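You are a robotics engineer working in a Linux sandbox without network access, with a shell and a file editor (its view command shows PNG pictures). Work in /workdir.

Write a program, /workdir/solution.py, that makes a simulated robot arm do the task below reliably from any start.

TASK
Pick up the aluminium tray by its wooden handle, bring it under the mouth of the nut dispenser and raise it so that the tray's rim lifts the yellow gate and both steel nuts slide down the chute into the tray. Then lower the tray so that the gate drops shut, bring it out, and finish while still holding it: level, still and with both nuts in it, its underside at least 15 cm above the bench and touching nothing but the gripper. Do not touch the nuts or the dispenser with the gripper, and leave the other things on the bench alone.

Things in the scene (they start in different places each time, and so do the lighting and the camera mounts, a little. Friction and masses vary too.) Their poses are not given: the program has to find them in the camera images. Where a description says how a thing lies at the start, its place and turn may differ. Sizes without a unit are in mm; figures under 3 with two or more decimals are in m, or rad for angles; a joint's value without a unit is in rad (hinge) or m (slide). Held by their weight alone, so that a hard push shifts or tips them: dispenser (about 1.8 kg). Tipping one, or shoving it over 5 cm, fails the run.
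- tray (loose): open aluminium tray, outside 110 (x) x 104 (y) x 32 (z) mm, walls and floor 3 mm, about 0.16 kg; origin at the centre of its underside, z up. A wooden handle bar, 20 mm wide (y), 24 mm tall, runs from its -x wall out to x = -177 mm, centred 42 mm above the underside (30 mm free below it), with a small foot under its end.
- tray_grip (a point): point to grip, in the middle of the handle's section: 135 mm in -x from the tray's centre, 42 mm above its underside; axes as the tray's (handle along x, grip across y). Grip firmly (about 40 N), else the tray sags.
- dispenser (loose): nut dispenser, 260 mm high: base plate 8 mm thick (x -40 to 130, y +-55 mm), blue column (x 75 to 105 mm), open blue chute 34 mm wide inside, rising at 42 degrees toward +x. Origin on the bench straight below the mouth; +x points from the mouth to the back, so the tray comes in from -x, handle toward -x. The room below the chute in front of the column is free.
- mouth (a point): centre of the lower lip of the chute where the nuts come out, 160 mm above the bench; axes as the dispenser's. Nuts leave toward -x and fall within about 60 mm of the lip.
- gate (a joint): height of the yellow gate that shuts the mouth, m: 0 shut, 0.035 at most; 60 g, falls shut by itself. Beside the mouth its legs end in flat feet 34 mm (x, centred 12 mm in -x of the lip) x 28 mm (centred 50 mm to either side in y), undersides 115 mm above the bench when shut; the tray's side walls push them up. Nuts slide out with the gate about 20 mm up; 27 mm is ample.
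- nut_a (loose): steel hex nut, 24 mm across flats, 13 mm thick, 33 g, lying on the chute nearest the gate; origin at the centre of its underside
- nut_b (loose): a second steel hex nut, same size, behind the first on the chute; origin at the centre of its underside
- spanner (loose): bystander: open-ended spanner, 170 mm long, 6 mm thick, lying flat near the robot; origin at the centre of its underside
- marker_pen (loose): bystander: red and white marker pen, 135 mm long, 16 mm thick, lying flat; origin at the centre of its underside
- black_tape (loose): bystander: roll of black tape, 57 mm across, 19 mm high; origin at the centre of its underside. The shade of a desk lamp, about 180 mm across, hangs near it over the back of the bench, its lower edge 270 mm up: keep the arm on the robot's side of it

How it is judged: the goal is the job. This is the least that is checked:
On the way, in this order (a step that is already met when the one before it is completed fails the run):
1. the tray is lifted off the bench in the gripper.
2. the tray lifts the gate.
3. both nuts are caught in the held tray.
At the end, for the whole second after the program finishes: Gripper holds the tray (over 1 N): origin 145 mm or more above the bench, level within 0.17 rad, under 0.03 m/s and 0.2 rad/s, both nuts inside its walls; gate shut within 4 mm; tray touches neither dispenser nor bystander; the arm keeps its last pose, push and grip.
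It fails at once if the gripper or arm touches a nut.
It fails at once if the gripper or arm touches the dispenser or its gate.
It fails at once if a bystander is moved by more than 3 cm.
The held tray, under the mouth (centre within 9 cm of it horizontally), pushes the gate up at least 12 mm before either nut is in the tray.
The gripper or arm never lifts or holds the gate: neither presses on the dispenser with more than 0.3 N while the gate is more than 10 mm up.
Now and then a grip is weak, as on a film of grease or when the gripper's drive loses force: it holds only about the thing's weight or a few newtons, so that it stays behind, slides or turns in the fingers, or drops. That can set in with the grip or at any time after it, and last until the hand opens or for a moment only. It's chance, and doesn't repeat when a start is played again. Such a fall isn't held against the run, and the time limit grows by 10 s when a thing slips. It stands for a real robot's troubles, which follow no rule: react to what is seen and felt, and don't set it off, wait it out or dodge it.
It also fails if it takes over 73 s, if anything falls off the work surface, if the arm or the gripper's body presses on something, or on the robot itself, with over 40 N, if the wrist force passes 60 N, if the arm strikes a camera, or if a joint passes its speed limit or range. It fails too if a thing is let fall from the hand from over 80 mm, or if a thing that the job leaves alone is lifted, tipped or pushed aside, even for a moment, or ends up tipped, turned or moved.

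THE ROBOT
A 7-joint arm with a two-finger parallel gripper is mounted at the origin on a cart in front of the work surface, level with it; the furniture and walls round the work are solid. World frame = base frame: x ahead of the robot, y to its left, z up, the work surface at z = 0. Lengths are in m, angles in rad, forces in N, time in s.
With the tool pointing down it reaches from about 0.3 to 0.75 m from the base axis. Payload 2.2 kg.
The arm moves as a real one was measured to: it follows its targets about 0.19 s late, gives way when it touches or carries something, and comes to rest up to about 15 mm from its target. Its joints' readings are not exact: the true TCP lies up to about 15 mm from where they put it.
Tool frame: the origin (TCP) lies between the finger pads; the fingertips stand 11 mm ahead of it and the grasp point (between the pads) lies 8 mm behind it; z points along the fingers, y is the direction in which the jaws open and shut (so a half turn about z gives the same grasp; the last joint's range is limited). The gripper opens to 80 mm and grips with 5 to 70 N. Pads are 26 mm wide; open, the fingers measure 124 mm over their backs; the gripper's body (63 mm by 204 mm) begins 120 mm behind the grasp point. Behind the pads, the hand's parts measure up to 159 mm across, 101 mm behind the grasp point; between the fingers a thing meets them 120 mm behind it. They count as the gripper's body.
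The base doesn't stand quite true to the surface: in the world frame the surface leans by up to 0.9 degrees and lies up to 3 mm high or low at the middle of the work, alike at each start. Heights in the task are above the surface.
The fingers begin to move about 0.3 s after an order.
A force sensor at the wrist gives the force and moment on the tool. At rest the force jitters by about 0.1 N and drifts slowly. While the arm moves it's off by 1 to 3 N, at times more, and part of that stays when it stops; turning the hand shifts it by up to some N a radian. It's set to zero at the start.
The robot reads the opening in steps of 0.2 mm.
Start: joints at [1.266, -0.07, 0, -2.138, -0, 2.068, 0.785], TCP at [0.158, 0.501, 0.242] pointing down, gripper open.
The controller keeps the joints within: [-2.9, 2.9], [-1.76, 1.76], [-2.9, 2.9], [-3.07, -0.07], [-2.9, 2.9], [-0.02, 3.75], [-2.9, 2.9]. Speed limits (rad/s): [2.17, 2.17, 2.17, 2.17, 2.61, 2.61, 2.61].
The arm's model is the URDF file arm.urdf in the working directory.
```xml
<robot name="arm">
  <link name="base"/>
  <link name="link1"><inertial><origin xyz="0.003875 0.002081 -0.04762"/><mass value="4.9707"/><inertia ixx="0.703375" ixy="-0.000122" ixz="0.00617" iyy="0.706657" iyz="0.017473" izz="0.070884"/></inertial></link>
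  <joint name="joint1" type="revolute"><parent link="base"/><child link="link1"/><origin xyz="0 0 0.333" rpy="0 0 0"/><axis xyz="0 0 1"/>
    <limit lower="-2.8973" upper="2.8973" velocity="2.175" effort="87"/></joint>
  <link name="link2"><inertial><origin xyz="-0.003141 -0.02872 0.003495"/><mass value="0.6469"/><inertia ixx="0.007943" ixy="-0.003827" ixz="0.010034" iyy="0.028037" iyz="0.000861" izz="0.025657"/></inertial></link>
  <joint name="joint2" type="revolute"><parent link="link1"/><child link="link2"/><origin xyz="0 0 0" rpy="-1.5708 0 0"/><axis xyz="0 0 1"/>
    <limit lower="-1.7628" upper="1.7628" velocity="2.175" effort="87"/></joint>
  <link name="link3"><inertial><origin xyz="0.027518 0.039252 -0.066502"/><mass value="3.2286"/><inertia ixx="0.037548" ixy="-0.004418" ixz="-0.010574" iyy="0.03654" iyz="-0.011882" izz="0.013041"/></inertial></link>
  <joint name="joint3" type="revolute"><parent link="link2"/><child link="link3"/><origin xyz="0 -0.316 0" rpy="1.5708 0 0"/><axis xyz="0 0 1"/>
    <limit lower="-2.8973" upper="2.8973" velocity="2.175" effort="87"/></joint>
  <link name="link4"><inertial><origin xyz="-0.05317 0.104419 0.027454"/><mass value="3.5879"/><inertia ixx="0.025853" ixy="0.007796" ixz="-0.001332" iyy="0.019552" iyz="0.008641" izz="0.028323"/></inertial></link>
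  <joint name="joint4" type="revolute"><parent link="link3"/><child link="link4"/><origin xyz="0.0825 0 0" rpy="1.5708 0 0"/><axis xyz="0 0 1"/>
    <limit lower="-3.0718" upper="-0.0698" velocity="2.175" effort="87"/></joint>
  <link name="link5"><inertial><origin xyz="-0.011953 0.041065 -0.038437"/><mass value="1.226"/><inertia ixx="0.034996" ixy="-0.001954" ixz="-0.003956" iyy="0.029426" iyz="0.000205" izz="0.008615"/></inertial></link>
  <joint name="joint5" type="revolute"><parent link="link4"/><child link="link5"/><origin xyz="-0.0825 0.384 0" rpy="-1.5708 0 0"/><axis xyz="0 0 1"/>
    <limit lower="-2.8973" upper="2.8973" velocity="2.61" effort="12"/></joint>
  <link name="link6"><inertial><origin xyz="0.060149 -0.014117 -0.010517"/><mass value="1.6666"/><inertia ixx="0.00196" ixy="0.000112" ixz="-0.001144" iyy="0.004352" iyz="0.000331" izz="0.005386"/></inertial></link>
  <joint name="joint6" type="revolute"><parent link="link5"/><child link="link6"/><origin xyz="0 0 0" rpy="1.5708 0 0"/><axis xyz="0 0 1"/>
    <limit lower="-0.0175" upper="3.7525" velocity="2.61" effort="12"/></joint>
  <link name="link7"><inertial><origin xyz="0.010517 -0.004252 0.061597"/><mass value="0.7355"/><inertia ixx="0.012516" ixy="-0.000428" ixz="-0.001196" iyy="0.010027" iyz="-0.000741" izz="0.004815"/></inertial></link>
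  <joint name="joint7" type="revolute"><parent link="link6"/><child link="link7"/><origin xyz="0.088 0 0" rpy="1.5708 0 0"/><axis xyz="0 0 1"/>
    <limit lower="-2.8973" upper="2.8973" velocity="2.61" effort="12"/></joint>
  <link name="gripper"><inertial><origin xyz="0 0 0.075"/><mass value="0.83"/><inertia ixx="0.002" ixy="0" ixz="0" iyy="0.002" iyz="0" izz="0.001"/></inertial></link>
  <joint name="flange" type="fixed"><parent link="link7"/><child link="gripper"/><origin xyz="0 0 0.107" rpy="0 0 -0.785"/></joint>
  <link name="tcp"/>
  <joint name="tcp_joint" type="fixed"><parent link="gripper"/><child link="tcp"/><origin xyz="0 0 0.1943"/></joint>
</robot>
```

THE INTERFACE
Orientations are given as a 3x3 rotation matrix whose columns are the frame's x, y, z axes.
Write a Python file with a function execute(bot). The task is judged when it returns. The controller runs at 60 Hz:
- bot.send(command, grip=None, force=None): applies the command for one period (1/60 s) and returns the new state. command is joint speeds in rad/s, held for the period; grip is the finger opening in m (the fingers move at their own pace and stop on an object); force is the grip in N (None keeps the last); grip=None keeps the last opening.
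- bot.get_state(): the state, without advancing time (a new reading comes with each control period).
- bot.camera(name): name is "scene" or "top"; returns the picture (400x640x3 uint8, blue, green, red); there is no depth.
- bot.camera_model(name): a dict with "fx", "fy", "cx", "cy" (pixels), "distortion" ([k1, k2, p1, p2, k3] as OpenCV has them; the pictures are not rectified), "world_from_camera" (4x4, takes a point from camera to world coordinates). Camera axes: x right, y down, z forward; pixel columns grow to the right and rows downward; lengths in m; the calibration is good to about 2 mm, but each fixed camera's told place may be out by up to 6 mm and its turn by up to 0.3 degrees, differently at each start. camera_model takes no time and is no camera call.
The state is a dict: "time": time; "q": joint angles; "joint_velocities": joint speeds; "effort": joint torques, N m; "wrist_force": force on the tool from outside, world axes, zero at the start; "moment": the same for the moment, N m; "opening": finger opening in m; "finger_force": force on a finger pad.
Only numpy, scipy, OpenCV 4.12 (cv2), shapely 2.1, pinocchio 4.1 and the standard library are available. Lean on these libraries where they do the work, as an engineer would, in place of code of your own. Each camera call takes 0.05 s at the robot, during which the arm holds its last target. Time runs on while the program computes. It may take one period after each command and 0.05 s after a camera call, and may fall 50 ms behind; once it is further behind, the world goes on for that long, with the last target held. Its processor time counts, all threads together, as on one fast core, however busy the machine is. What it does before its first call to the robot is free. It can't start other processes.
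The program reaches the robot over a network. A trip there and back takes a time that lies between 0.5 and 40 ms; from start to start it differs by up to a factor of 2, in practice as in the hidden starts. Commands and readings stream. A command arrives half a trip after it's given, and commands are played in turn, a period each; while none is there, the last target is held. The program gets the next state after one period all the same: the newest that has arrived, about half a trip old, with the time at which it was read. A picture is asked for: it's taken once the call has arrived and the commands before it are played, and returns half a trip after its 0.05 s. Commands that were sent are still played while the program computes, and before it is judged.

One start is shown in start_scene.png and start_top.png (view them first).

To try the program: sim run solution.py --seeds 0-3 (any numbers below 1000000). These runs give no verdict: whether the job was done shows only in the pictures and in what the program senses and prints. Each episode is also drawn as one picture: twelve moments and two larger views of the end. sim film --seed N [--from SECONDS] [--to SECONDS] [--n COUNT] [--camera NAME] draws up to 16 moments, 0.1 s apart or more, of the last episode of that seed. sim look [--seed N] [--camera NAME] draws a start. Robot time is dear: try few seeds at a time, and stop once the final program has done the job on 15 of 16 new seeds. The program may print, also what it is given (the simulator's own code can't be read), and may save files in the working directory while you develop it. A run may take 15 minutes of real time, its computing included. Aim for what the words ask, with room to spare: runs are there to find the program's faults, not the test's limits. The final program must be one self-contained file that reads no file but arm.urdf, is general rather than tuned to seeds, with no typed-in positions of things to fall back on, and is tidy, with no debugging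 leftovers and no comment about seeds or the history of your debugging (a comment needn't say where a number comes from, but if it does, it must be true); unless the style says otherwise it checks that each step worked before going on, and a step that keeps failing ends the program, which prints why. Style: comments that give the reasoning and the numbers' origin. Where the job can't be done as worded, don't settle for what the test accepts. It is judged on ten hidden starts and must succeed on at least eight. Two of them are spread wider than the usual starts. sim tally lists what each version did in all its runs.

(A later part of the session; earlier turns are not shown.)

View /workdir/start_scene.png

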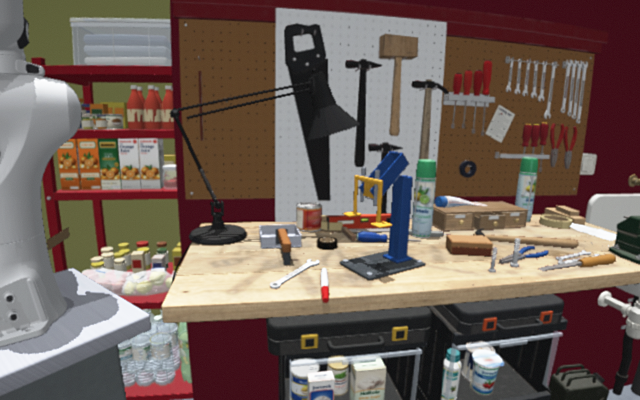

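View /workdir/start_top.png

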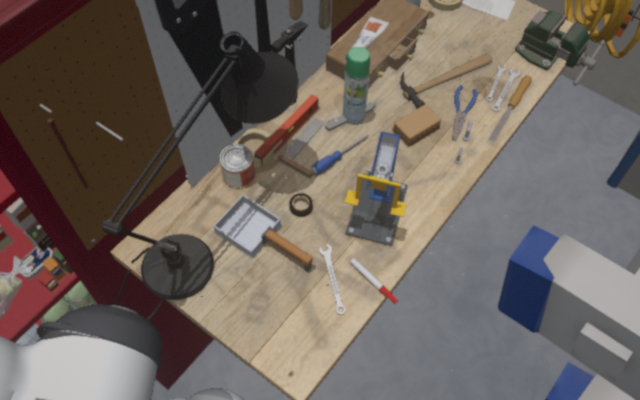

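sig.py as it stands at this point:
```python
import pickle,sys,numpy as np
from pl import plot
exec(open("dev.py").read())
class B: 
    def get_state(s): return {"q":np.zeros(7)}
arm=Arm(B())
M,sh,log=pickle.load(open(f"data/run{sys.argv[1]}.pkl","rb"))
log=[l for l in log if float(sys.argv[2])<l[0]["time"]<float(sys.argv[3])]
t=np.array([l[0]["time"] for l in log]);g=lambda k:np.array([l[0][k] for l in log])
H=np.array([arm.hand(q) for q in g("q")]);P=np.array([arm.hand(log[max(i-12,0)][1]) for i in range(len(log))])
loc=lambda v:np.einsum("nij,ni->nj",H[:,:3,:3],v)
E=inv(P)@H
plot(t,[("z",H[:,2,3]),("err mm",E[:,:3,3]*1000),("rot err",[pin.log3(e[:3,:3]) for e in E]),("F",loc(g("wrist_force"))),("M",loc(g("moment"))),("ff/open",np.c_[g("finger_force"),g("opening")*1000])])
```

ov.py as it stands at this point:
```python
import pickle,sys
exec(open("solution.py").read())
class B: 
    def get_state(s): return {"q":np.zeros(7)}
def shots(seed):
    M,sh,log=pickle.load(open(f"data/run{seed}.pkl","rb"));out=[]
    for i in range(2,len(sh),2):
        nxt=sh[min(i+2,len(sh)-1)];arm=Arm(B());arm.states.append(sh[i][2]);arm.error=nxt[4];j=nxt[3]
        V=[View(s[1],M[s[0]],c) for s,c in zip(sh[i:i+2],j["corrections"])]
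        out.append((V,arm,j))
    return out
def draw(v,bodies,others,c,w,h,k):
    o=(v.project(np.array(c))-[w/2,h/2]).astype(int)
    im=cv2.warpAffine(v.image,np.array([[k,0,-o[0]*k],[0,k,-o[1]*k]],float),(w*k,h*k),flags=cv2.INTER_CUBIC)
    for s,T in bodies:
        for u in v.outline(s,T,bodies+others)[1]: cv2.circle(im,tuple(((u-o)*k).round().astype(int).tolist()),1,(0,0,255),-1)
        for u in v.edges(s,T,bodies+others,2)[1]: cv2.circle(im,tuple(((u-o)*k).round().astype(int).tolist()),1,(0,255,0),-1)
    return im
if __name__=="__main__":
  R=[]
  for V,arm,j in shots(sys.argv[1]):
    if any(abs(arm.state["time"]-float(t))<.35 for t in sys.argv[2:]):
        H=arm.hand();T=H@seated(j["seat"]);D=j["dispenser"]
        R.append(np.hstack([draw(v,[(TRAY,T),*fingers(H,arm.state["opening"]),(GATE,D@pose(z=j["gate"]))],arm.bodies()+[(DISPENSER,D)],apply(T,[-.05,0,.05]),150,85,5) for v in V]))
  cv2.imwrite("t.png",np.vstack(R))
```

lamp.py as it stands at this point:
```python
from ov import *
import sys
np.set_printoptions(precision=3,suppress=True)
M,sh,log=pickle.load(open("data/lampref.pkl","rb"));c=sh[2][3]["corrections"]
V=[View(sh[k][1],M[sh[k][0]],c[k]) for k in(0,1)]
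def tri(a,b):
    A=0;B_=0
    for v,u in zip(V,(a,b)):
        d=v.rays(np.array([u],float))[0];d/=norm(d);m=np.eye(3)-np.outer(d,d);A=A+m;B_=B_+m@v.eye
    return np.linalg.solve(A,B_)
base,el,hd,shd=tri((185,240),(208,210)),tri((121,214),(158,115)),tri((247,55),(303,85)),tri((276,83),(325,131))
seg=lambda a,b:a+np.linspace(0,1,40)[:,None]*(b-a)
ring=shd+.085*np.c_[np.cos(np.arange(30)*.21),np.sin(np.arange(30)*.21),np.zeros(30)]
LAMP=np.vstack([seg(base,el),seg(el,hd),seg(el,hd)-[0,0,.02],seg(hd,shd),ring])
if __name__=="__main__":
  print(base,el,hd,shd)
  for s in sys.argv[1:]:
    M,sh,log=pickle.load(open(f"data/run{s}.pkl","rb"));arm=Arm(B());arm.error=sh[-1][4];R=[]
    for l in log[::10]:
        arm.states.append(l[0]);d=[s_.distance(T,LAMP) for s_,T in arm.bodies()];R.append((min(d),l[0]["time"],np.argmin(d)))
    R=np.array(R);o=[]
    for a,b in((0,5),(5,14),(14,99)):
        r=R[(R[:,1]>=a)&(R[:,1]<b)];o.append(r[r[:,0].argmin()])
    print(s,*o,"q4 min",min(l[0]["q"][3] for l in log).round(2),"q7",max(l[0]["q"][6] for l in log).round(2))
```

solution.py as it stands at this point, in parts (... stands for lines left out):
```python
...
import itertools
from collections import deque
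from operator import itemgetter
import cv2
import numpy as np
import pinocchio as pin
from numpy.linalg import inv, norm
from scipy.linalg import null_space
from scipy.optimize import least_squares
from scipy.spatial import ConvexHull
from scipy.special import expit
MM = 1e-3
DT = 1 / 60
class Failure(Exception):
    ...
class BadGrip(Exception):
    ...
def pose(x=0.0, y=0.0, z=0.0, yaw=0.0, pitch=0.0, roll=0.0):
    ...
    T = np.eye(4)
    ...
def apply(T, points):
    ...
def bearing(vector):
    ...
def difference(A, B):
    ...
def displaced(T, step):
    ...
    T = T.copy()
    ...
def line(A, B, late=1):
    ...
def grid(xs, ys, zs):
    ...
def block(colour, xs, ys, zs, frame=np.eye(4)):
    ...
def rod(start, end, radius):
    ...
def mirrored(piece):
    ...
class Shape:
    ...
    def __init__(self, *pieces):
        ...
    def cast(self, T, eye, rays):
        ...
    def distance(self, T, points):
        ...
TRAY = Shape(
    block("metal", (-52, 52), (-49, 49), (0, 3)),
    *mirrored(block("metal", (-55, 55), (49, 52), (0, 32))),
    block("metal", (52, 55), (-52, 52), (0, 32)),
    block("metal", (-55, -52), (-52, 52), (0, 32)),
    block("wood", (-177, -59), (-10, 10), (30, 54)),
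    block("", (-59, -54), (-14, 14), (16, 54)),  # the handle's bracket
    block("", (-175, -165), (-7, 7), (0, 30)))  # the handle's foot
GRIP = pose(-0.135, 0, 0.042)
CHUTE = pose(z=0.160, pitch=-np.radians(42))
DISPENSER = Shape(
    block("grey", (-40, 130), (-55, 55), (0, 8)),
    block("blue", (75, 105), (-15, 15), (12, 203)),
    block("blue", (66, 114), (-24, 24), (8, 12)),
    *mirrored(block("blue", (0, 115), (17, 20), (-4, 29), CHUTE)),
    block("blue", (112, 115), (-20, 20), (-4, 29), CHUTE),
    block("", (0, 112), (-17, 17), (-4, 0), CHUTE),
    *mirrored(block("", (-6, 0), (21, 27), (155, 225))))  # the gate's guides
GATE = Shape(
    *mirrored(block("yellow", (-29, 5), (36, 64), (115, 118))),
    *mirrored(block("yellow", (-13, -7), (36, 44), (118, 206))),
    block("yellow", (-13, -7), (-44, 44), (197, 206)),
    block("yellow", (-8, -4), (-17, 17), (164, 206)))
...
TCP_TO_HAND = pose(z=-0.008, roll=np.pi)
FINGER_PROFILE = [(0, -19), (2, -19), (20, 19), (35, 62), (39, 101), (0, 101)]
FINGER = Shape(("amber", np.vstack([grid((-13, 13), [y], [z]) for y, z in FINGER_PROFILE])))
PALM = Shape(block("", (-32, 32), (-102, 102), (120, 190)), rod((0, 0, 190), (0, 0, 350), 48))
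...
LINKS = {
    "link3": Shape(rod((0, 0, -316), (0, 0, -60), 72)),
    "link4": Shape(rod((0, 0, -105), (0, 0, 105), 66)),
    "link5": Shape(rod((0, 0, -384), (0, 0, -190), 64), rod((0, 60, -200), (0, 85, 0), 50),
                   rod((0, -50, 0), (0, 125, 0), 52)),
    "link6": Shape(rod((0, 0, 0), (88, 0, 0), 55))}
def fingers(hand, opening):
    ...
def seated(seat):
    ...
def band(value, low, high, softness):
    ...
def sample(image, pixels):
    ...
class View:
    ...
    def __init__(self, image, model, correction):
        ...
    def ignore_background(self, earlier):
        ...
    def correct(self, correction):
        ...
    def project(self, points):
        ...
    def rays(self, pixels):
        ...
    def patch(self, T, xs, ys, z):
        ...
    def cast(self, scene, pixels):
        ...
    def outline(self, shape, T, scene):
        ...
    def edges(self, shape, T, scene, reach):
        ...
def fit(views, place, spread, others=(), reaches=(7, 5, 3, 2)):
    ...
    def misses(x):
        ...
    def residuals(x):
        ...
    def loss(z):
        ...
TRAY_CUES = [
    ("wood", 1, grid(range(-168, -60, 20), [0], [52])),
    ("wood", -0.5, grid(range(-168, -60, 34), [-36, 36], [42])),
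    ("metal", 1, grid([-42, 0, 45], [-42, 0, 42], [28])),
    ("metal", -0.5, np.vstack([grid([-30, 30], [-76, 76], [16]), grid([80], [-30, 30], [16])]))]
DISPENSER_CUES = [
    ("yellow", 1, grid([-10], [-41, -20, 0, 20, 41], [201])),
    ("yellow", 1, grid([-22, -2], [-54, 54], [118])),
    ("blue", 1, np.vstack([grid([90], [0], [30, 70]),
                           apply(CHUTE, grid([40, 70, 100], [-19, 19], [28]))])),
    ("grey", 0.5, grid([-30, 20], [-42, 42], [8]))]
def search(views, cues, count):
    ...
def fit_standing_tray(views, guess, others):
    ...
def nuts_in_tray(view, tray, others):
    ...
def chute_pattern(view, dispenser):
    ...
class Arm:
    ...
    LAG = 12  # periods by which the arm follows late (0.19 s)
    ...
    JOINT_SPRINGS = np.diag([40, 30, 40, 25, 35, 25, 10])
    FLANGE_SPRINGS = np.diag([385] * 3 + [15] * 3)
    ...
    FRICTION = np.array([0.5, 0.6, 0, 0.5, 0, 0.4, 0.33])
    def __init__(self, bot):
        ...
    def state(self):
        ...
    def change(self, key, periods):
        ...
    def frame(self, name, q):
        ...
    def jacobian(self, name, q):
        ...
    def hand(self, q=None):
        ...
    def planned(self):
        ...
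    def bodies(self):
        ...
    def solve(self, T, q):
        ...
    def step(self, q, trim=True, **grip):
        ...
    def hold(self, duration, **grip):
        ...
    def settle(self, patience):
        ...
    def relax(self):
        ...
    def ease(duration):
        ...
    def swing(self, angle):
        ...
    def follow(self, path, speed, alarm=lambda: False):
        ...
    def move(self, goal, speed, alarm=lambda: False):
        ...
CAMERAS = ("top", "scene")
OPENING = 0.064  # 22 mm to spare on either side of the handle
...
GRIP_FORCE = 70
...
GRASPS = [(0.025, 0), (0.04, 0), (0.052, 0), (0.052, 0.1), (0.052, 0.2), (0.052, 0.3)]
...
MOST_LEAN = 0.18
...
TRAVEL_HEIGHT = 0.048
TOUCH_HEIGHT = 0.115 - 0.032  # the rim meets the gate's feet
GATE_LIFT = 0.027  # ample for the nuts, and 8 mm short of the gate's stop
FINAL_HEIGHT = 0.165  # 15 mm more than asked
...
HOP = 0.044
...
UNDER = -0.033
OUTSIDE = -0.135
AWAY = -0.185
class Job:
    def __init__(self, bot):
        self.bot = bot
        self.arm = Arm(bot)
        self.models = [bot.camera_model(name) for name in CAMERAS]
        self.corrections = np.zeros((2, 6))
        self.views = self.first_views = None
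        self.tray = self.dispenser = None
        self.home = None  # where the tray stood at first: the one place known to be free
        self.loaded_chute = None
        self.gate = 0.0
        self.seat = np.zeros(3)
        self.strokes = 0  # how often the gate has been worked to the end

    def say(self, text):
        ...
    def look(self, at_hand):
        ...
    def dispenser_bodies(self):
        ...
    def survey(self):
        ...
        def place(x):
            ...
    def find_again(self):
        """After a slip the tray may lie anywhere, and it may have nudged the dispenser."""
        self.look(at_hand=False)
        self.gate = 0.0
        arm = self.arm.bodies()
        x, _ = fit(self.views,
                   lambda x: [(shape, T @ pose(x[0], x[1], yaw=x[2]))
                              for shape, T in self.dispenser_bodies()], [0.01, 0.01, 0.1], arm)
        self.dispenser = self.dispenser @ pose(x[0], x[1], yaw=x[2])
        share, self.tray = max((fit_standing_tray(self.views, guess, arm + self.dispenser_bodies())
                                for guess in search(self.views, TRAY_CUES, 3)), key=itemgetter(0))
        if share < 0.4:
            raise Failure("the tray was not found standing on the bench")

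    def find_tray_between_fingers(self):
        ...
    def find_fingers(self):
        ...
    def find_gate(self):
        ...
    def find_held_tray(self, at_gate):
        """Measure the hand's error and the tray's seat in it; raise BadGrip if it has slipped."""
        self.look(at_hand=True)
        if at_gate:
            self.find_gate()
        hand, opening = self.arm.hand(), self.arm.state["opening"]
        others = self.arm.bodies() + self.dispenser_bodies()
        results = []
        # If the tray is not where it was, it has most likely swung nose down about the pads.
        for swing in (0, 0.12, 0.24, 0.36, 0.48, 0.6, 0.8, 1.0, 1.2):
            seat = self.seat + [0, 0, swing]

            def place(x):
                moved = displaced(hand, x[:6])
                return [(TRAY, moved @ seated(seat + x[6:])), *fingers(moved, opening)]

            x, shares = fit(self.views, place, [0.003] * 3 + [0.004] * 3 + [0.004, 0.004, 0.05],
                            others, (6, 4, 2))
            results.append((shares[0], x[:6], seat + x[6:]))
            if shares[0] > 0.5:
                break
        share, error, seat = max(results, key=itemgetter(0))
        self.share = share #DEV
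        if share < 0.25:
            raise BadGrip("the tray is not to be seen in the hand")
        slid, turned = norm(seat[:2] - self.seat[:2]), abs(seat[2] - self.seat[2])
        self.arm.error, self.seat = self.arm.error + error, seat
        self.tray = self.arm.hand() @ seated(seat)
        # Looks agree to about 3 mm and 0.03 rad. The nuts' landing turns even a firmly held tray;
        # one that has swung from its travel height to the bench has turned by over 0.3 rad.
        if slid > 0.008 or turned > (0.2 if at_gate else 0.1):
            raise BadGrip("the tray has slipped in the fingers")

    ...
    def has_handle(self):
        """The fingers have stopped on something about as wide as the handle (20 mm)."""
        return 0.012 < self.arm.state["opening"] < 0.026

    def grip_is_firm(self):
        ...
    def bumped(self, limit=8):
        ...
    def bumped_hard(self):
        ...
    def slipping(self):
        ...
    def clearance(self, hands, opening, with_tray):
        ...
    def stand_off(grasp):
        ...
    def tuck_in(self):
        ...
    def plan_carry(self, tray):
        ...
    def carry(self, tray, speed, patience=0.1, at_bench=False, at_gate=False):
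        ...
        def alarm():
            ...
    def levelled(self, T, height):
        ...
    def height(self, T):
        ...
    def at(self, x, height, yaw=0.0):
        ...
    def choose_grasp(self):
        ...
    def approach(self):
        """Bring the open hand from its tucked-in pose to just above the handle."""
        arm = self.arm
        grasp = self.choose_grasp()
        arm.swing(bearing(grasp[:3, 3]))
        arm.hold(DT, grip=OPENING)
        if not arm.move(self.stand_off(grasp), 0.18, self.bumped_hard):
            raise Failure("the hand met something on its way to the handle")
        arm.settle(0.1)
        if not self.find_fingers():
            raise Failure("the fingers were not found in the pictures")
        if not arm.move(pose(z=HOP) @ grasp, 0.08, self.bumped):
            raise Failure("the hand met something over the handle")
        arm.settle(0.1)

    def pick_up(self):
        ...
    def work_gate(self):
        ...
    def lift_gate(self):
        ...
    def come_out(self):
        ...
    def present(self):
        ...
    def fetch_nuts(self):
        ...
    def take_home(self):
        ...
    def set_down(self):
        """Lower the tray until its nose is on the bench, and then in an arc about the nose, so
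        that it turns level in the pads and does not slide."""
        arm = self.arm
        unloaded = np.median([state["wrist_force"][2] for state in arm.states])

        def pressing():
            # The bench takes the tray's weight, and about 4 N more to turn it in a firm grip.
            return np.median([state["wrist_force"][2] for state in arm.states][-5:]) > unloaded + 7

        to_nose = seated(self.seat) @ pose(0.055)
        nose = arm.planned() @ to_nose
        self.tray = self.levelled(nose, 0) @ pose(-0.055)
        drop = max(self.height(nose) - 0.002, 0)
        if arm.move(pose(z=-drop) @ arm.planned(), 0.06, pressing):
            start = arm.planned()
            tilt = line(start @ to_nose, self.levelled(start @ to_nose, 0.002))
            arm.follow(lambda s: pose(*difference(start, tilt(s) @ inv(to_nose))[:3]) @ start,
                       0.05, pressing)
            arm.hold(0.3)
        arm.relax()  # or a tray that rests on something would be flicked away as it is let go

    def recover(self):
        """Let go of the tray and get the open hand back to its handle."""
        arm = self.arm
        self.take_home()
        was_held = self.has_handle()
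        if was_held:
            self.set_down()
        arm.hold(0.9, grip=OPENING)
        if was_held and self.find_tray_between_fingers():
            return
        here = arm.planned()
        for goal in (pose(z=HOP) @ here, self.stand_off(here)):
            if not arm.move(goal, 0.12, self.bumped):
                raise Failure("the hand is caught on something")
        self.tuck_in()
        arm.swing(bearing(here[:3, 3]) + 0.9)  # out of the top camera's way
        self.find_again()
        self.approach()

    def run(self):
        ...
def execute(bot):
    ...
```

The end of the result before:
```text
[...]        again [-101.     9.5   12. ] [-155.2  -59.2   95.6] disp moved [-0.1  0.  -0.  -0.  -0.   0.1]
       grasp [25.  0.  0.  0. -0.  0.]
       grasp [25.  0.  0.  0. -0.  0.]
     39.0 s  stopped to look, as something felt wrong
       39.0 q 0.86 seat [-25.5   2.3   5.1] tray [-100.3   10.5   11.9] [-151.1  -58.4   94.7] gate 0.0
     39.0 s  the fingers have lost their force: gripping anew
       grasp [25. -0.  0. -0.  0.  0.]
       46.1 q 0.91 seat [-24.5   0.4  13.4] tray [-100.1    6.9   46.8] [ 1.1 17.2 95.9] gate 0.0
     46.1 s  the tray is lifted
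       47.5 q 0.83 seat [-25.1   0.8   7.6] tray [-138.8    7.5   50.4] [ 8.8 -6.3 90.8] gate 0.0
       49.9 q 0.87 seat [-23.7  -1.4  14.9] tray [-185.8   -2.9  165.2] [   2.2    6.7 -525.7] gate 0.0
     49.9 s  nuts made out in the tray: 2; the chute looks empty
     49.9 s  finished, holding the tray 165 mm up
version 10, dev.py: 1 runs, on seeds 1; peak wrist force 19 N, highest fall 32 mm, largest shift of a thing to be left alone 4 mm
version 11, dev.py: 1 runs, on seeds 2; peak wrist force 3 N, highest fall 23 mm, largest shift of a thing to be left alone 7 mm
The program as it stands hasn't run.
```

```bash
cd /workdir; python3 sig.py 1 14 21; mv t.png a.png; python3 sig.py 2 37 46; mv t.png b.png; python3 - <<'E'
import pickle,cv2,numpy as np
M,sh,log=pickle.load(open("data/run1.pkl","rb"))
I=[i for i in range(0,len(sh),2) if 15<sh[i][2]["time"]<27];print([sh[i][2]["time"] for i in I])
cv2.imwrite("t.png",np.vstack([np.hstack([cv2.resize(sh[i+k][1][170:320,220:460],None,fx=3,fy=3,interpolation=cv2.INTER_CUBIC) for k in(0,1)]) for i in I]))
E
```

View /workdir/a.png

View /workdir/b.png

View /workdir/t.png

```text
[15.2083, 18.3583, 22.775, 26.6667]
```

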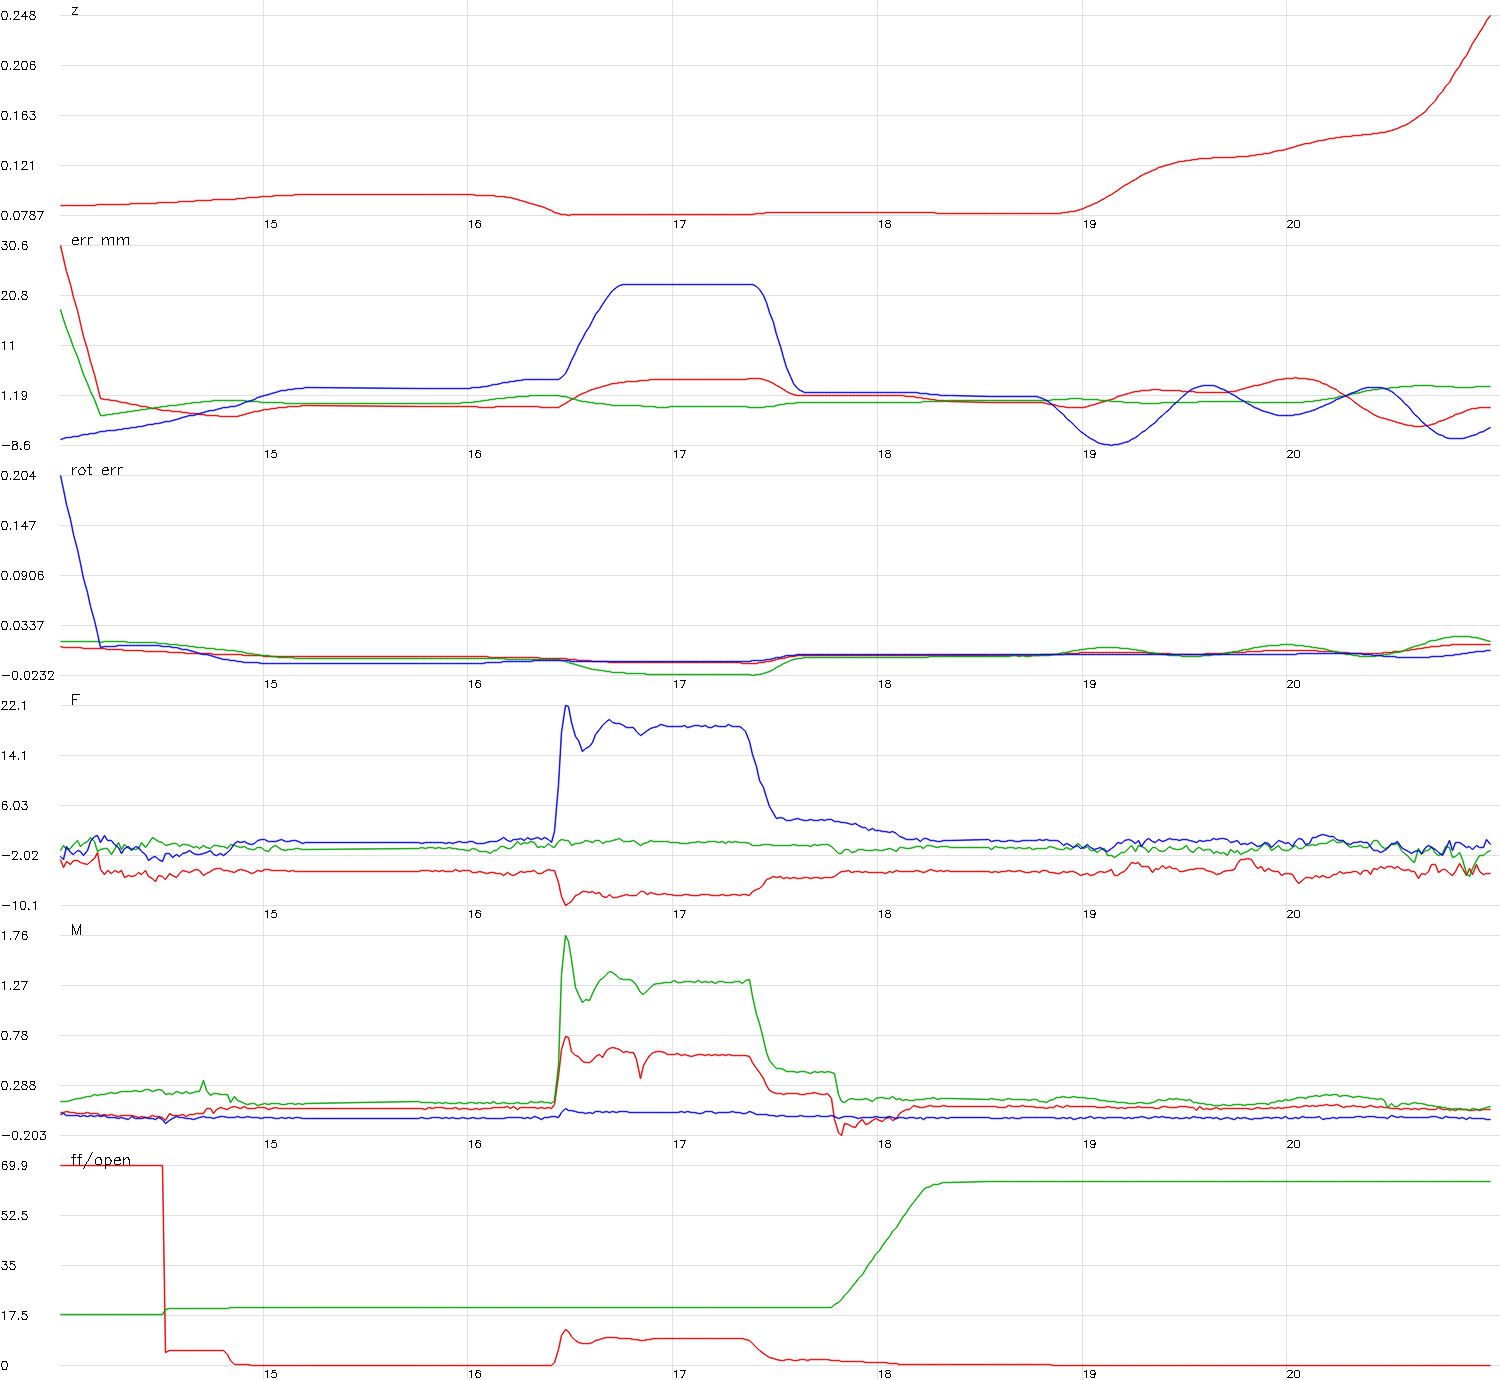

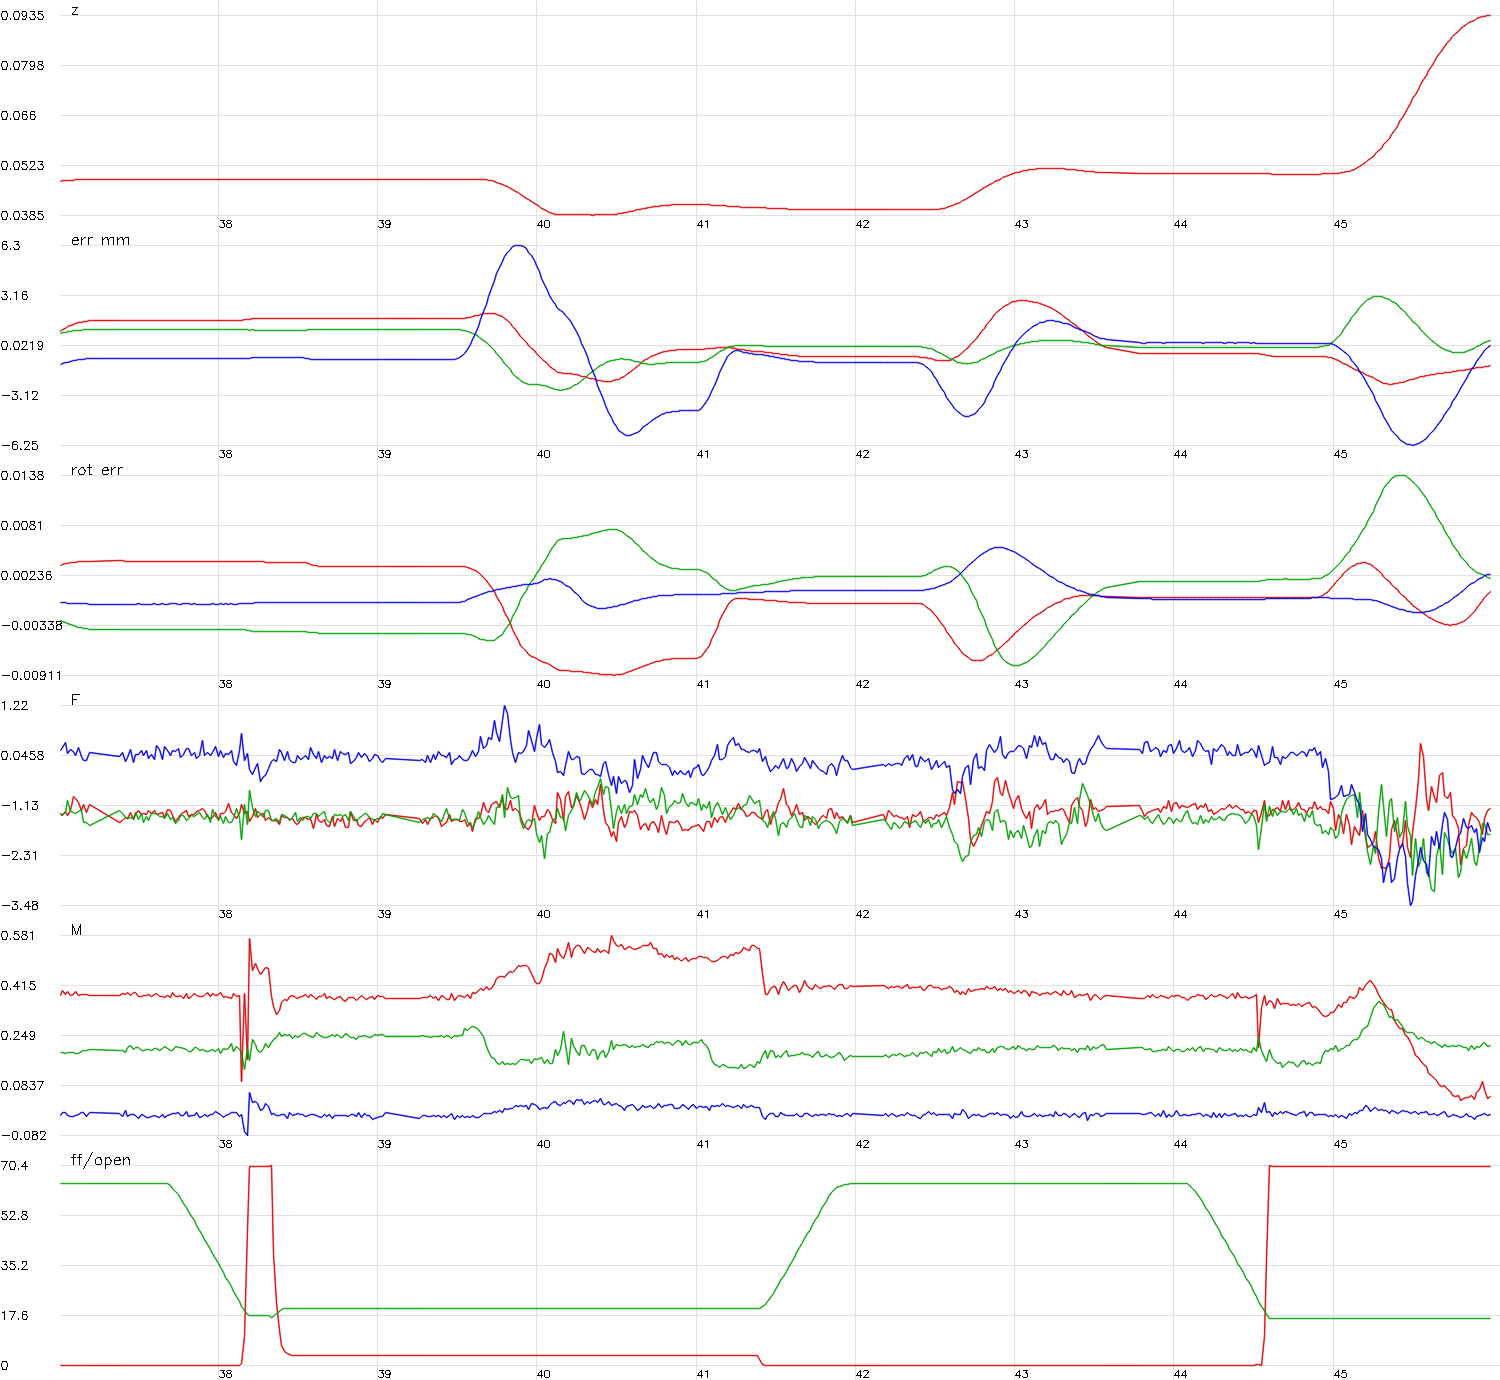

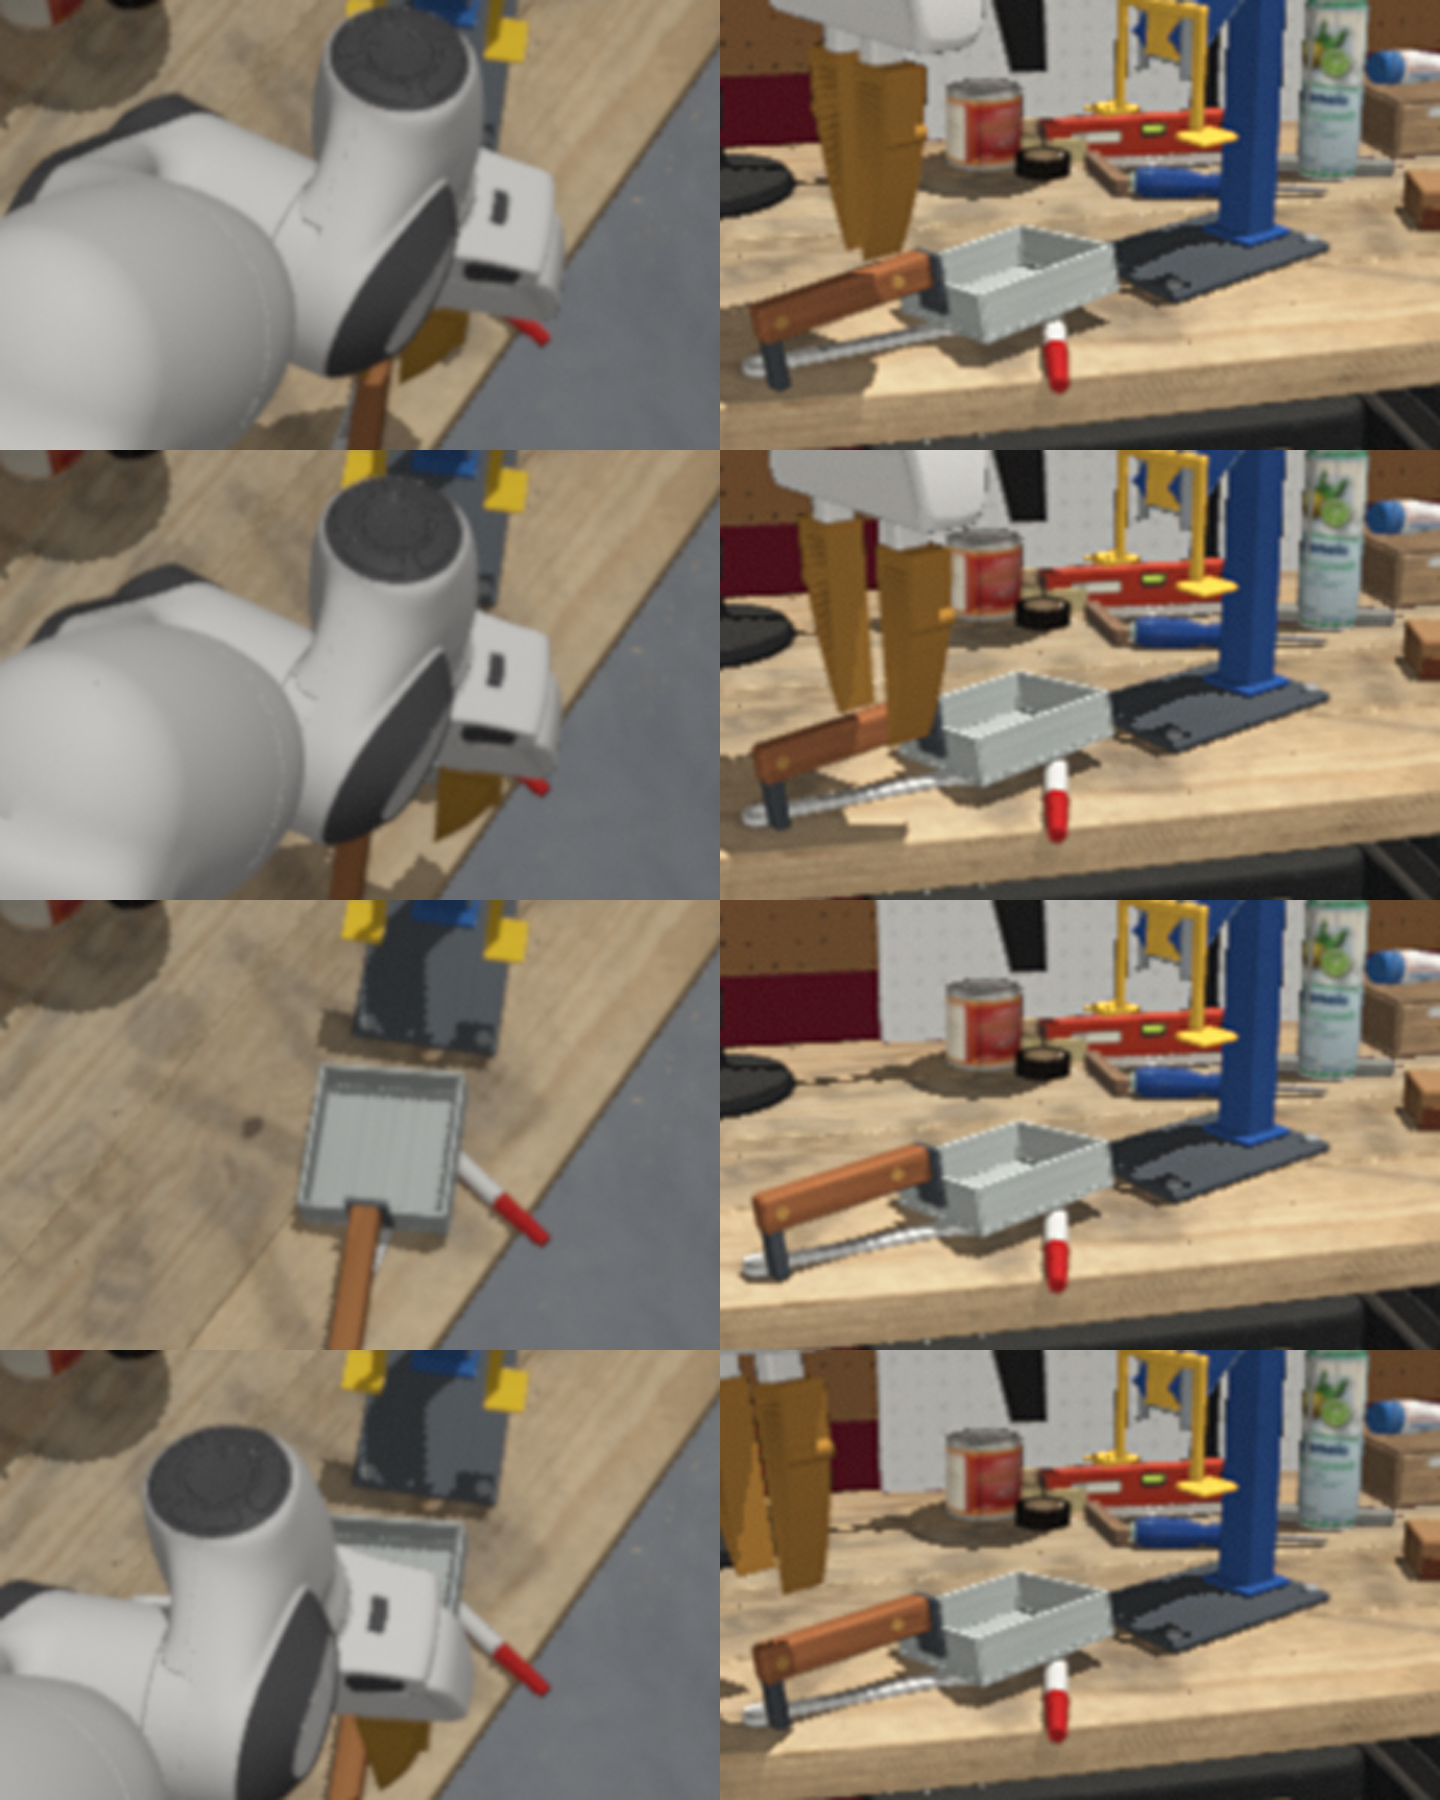

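```bash
cd /workdir; python3 - <<'E'
s=open("solution.py").read()
def rep(a,b,n=1):
    global s
    assert s.count(a)==n,(a,s.count(a)); s=s.replace(a,b)
rep('''        """The fingers have stopped on something about as wide as the handle (20 mm)."""
        return 0.012 < self.arm.state["opening"] < 0.026
''','''        """The pads touch something about as wide as the handle (20 mm)."""
        return 0.012 < self.arm.state["opening"] < 0.026 and self.arm.state["finger_force"] > 0.2
''')
rep("@ arm.planned(), 0.06, pressing)","@ arm.planned(), 0.035, pressing)")
rep("                       0.05, pressing)","                       0.035, pressing)")
rep('''        if share < 0.25:
            raise BadGrip("the tray is not to be seen in the hand")
''','''        if share < 0.25:
            self.tray = hand @ seated(self.seat)
            raise BadGrip("the tray is not to be seen in the hand")
''')
rep('''        arm = self.arm
        grasp = self.choose_grasp()
        for _ in range(3):''','''        arm = self.arm
        self.stood = self.tray
        grasp = self.choose_grasp()
        for _ in range(3):''')
rep("        self.loaded_chute = None\n","        self.stood = None  # where it stood when it was last gripped\n        self.loaded_chute = None\n")
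rep('''        self.take_home()
        was_held = self.has_handle()
        if was_held:
            self.set_down()
''','''        has_moved = norm(difference(self.tray, self.stood)[:3]) > 0.004
        if has_moved:
            self.take_home()
        was_held = self.has_handle()
        if was_held and has_moved:
            self.set_down()
''')
open("solution.py","w").write(s)
E
cat > mock.py <<'E'
from ov import *
import lamp,io,contextlib
np.set_printoptions(precision=3,suppress=True,linewidth=200)
class Bot:
    def __init__(s): s.q=np.array([1.266,-.07,0,-2.138,0,2.068,.785]);s.t=0;s.o=.08;s.log=[];s.v=0
    def get_state(s): return dict(q=s.q,time=s.t,wrist_force=np.zeros(3),moment=np.zeros(3),opening=s.o,finger_force=70 if s.o<.03 else 0)
    def camera_model(s,n): return lamp.M[n]
    def send(s,c,grip=None,force=None):
        a=s.job.arm;s.v=max(s.v,np.abs(a.plan[-1]-s.q).max()*60);s.q=a.plan[-1];s.t+=DT
        if grip is not None:s.o=max(grip,.018)
        s.log.append((s.q,s.o,s.job.seat,s.job.phase));return s.get_state()
class J(Job):
    phase=0
    def survey(s): s.views=lamp.V;s.home=s.tray
    def find_fingers(s): return True
    def find_held_tray(s,g):
        s.phase=max(s.phase,1);s.tray=s.arm.hand()@seated(s.seat);s.gate=max(s.height(s.tray)-TOUCH_HEIGHT,0) if g else 0
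        if s.gate>.01 and s.phase==1: s.seat=s.seat+[0,0,s.knock]
        if g:s.phase=2
    def fetch_nuts(s): s.work_gate();s.phase=3;s.present();return 2
rng=np.random.default_rng(0);n=0
while n<int(sys.argv[1]):
    u=rng.uniform(-1.4,1.4,6);b=pose(.56,-.1,yaw=-np.pi/4)
    T=pose(*apply(pose(.54,-.11,yaw=-np.pi/4),[.06*u[0],.06*u[1],0])[:2],0,np.radians(55+30*u[2]));D=pose(*apply(pose(.56,-.365,yaw=-np.pi/4),[.05*u[3],.04*u[4],0])[:2],0,np.radians(-37+18*u[5]))
    if min(s.distance(D,apply(T,TRAY.points)) for s in(DISPENSER,GATE))<.015:continue
    n+=1;bot=Bot();j=J(bot);bot.job=j;j.tray=T;j.dispenser=D;j.knock=rng.uniform(.05,.18);msg=""
    try:
        with contextlib.redirect_stdout(io.StringIO()):j.run()
    except Exception as e:msg=repr(e)+str(j.phase)
    j.gate=0;dh=dt=dl=9
    for q,o,seat,ph in bot.log[200::8]:
        j.arm.states.append({"q":q});H=j.arm.hand();dh=min(dh,j.clearance([H],o,False));dl=min(dl,min(s.distance(X,lamp.LAMP) for s,X in j.arm.bodies()))
        if ph in(1,3) and (inv(D)@H@seated(seat))[0,3]<-.1:j.seat=seat;dt=min(dt,j.clearance([H],o,True))
    Q=np.array([l[0] for l in bot.log]) 
    if msg or dh<.015 or dt<.012 or dl<.01 or Q[:,3].min()<-2.92 or bot.v>1.9:print(n,T[:2,3],round(np.degrees(bearing(T[:,0]))),D[:2,3],round(np.degrees(bearing(D[:,0]))),"hand %.0f tray %.0f lamp %.0f q4 %.2f q7 %.2f v %.1f t %.0f"%(dh*1e3,dt*1e3,dl*1e3,Q[:,3].min(),Q[:,6].max(),bot.v,bot.t),msg)
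E
time OMP_NUM_THREADS=1 python3 mock.py 100
```

```text
1 [ 0.58  -0.095] 59 [ 0.628 -0.383] -62 hand 69 tray 30 lamp 8 q4 -2.62 q7 2.16 v 1.4 t 24 
11 [ 0.613 -0.065] 93 [ 0.576 -0.341] -37 hand 25 tray 21 lamp -6 q4 -2.74 q7 2.09 v 1.6 t 24 
14 [ 0.642 -0.12 ] 82 [ 0.537 -0.384] -22 hand 6 tray 6 lamp -2 q4 -2.79 q7 2.09 v 1.6 t 27 
18 [ 0.555 -0.033] 32 [ 0.506 -0.345] -33 hand 65 tray 30 lamp 46 q4 -2.93 q7 2.05 v 1.3 t 23 
24 [ 0.628 -0.108] 56 [ 0.584 -0.31 ] -46 hand 11 tray 11 lamp 12 q4 -2.61 q7 2.01 v 1.2 t 26 
34 [ 0.575 -0.071] 64 [ 0.608 -0.348] -59 hand 47 tray 30 lamp 8 q4 -2.62 q7 2.17 v 1.4 t 24 
55 [ 0.637 -0.127] 78 [ 0.609 -0.393] -44 hand 21 tray 21 lamp 6 q4 -2.61 q7 2.08 v 1.4 t 24 
62 [ 0.591 -0.092] 64 [ 0.499 -0.365] -37 hand 24 tray 29 lamp 26 q4 -2.94 q7 2.09 v 1.4 t 23 
65 [ 0.577 -0.105] 60 [ 0.559 -0.344] -32 hand 15 tray 15 lamp 47 q4 -2.77 q7 2.04 v 1.4 t 26 
70 [ 0.478 -0.097] 61 [ 0.486 -0.368] -40 hand 40 tray 30 lamp 99 q4 -2.96 q7 2.08 v 1.7 t 23 
87 [ 0.431 -0.118] 38 [ 0.587 -0.318] -59 hand 78 tray 28 lamp 6 q4 -2.89 q7 2.18 v 1.6 t 23 
93 [ 0.642 -0.106] 80 [ 0.493 -0.357] -31 hand 11 tray 11 lamp -3 q4 -2.90 q7 1.98 v 1.4 t 27 

real	0m27.740s
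user	0m27.562s
sys	0m0.075s
```

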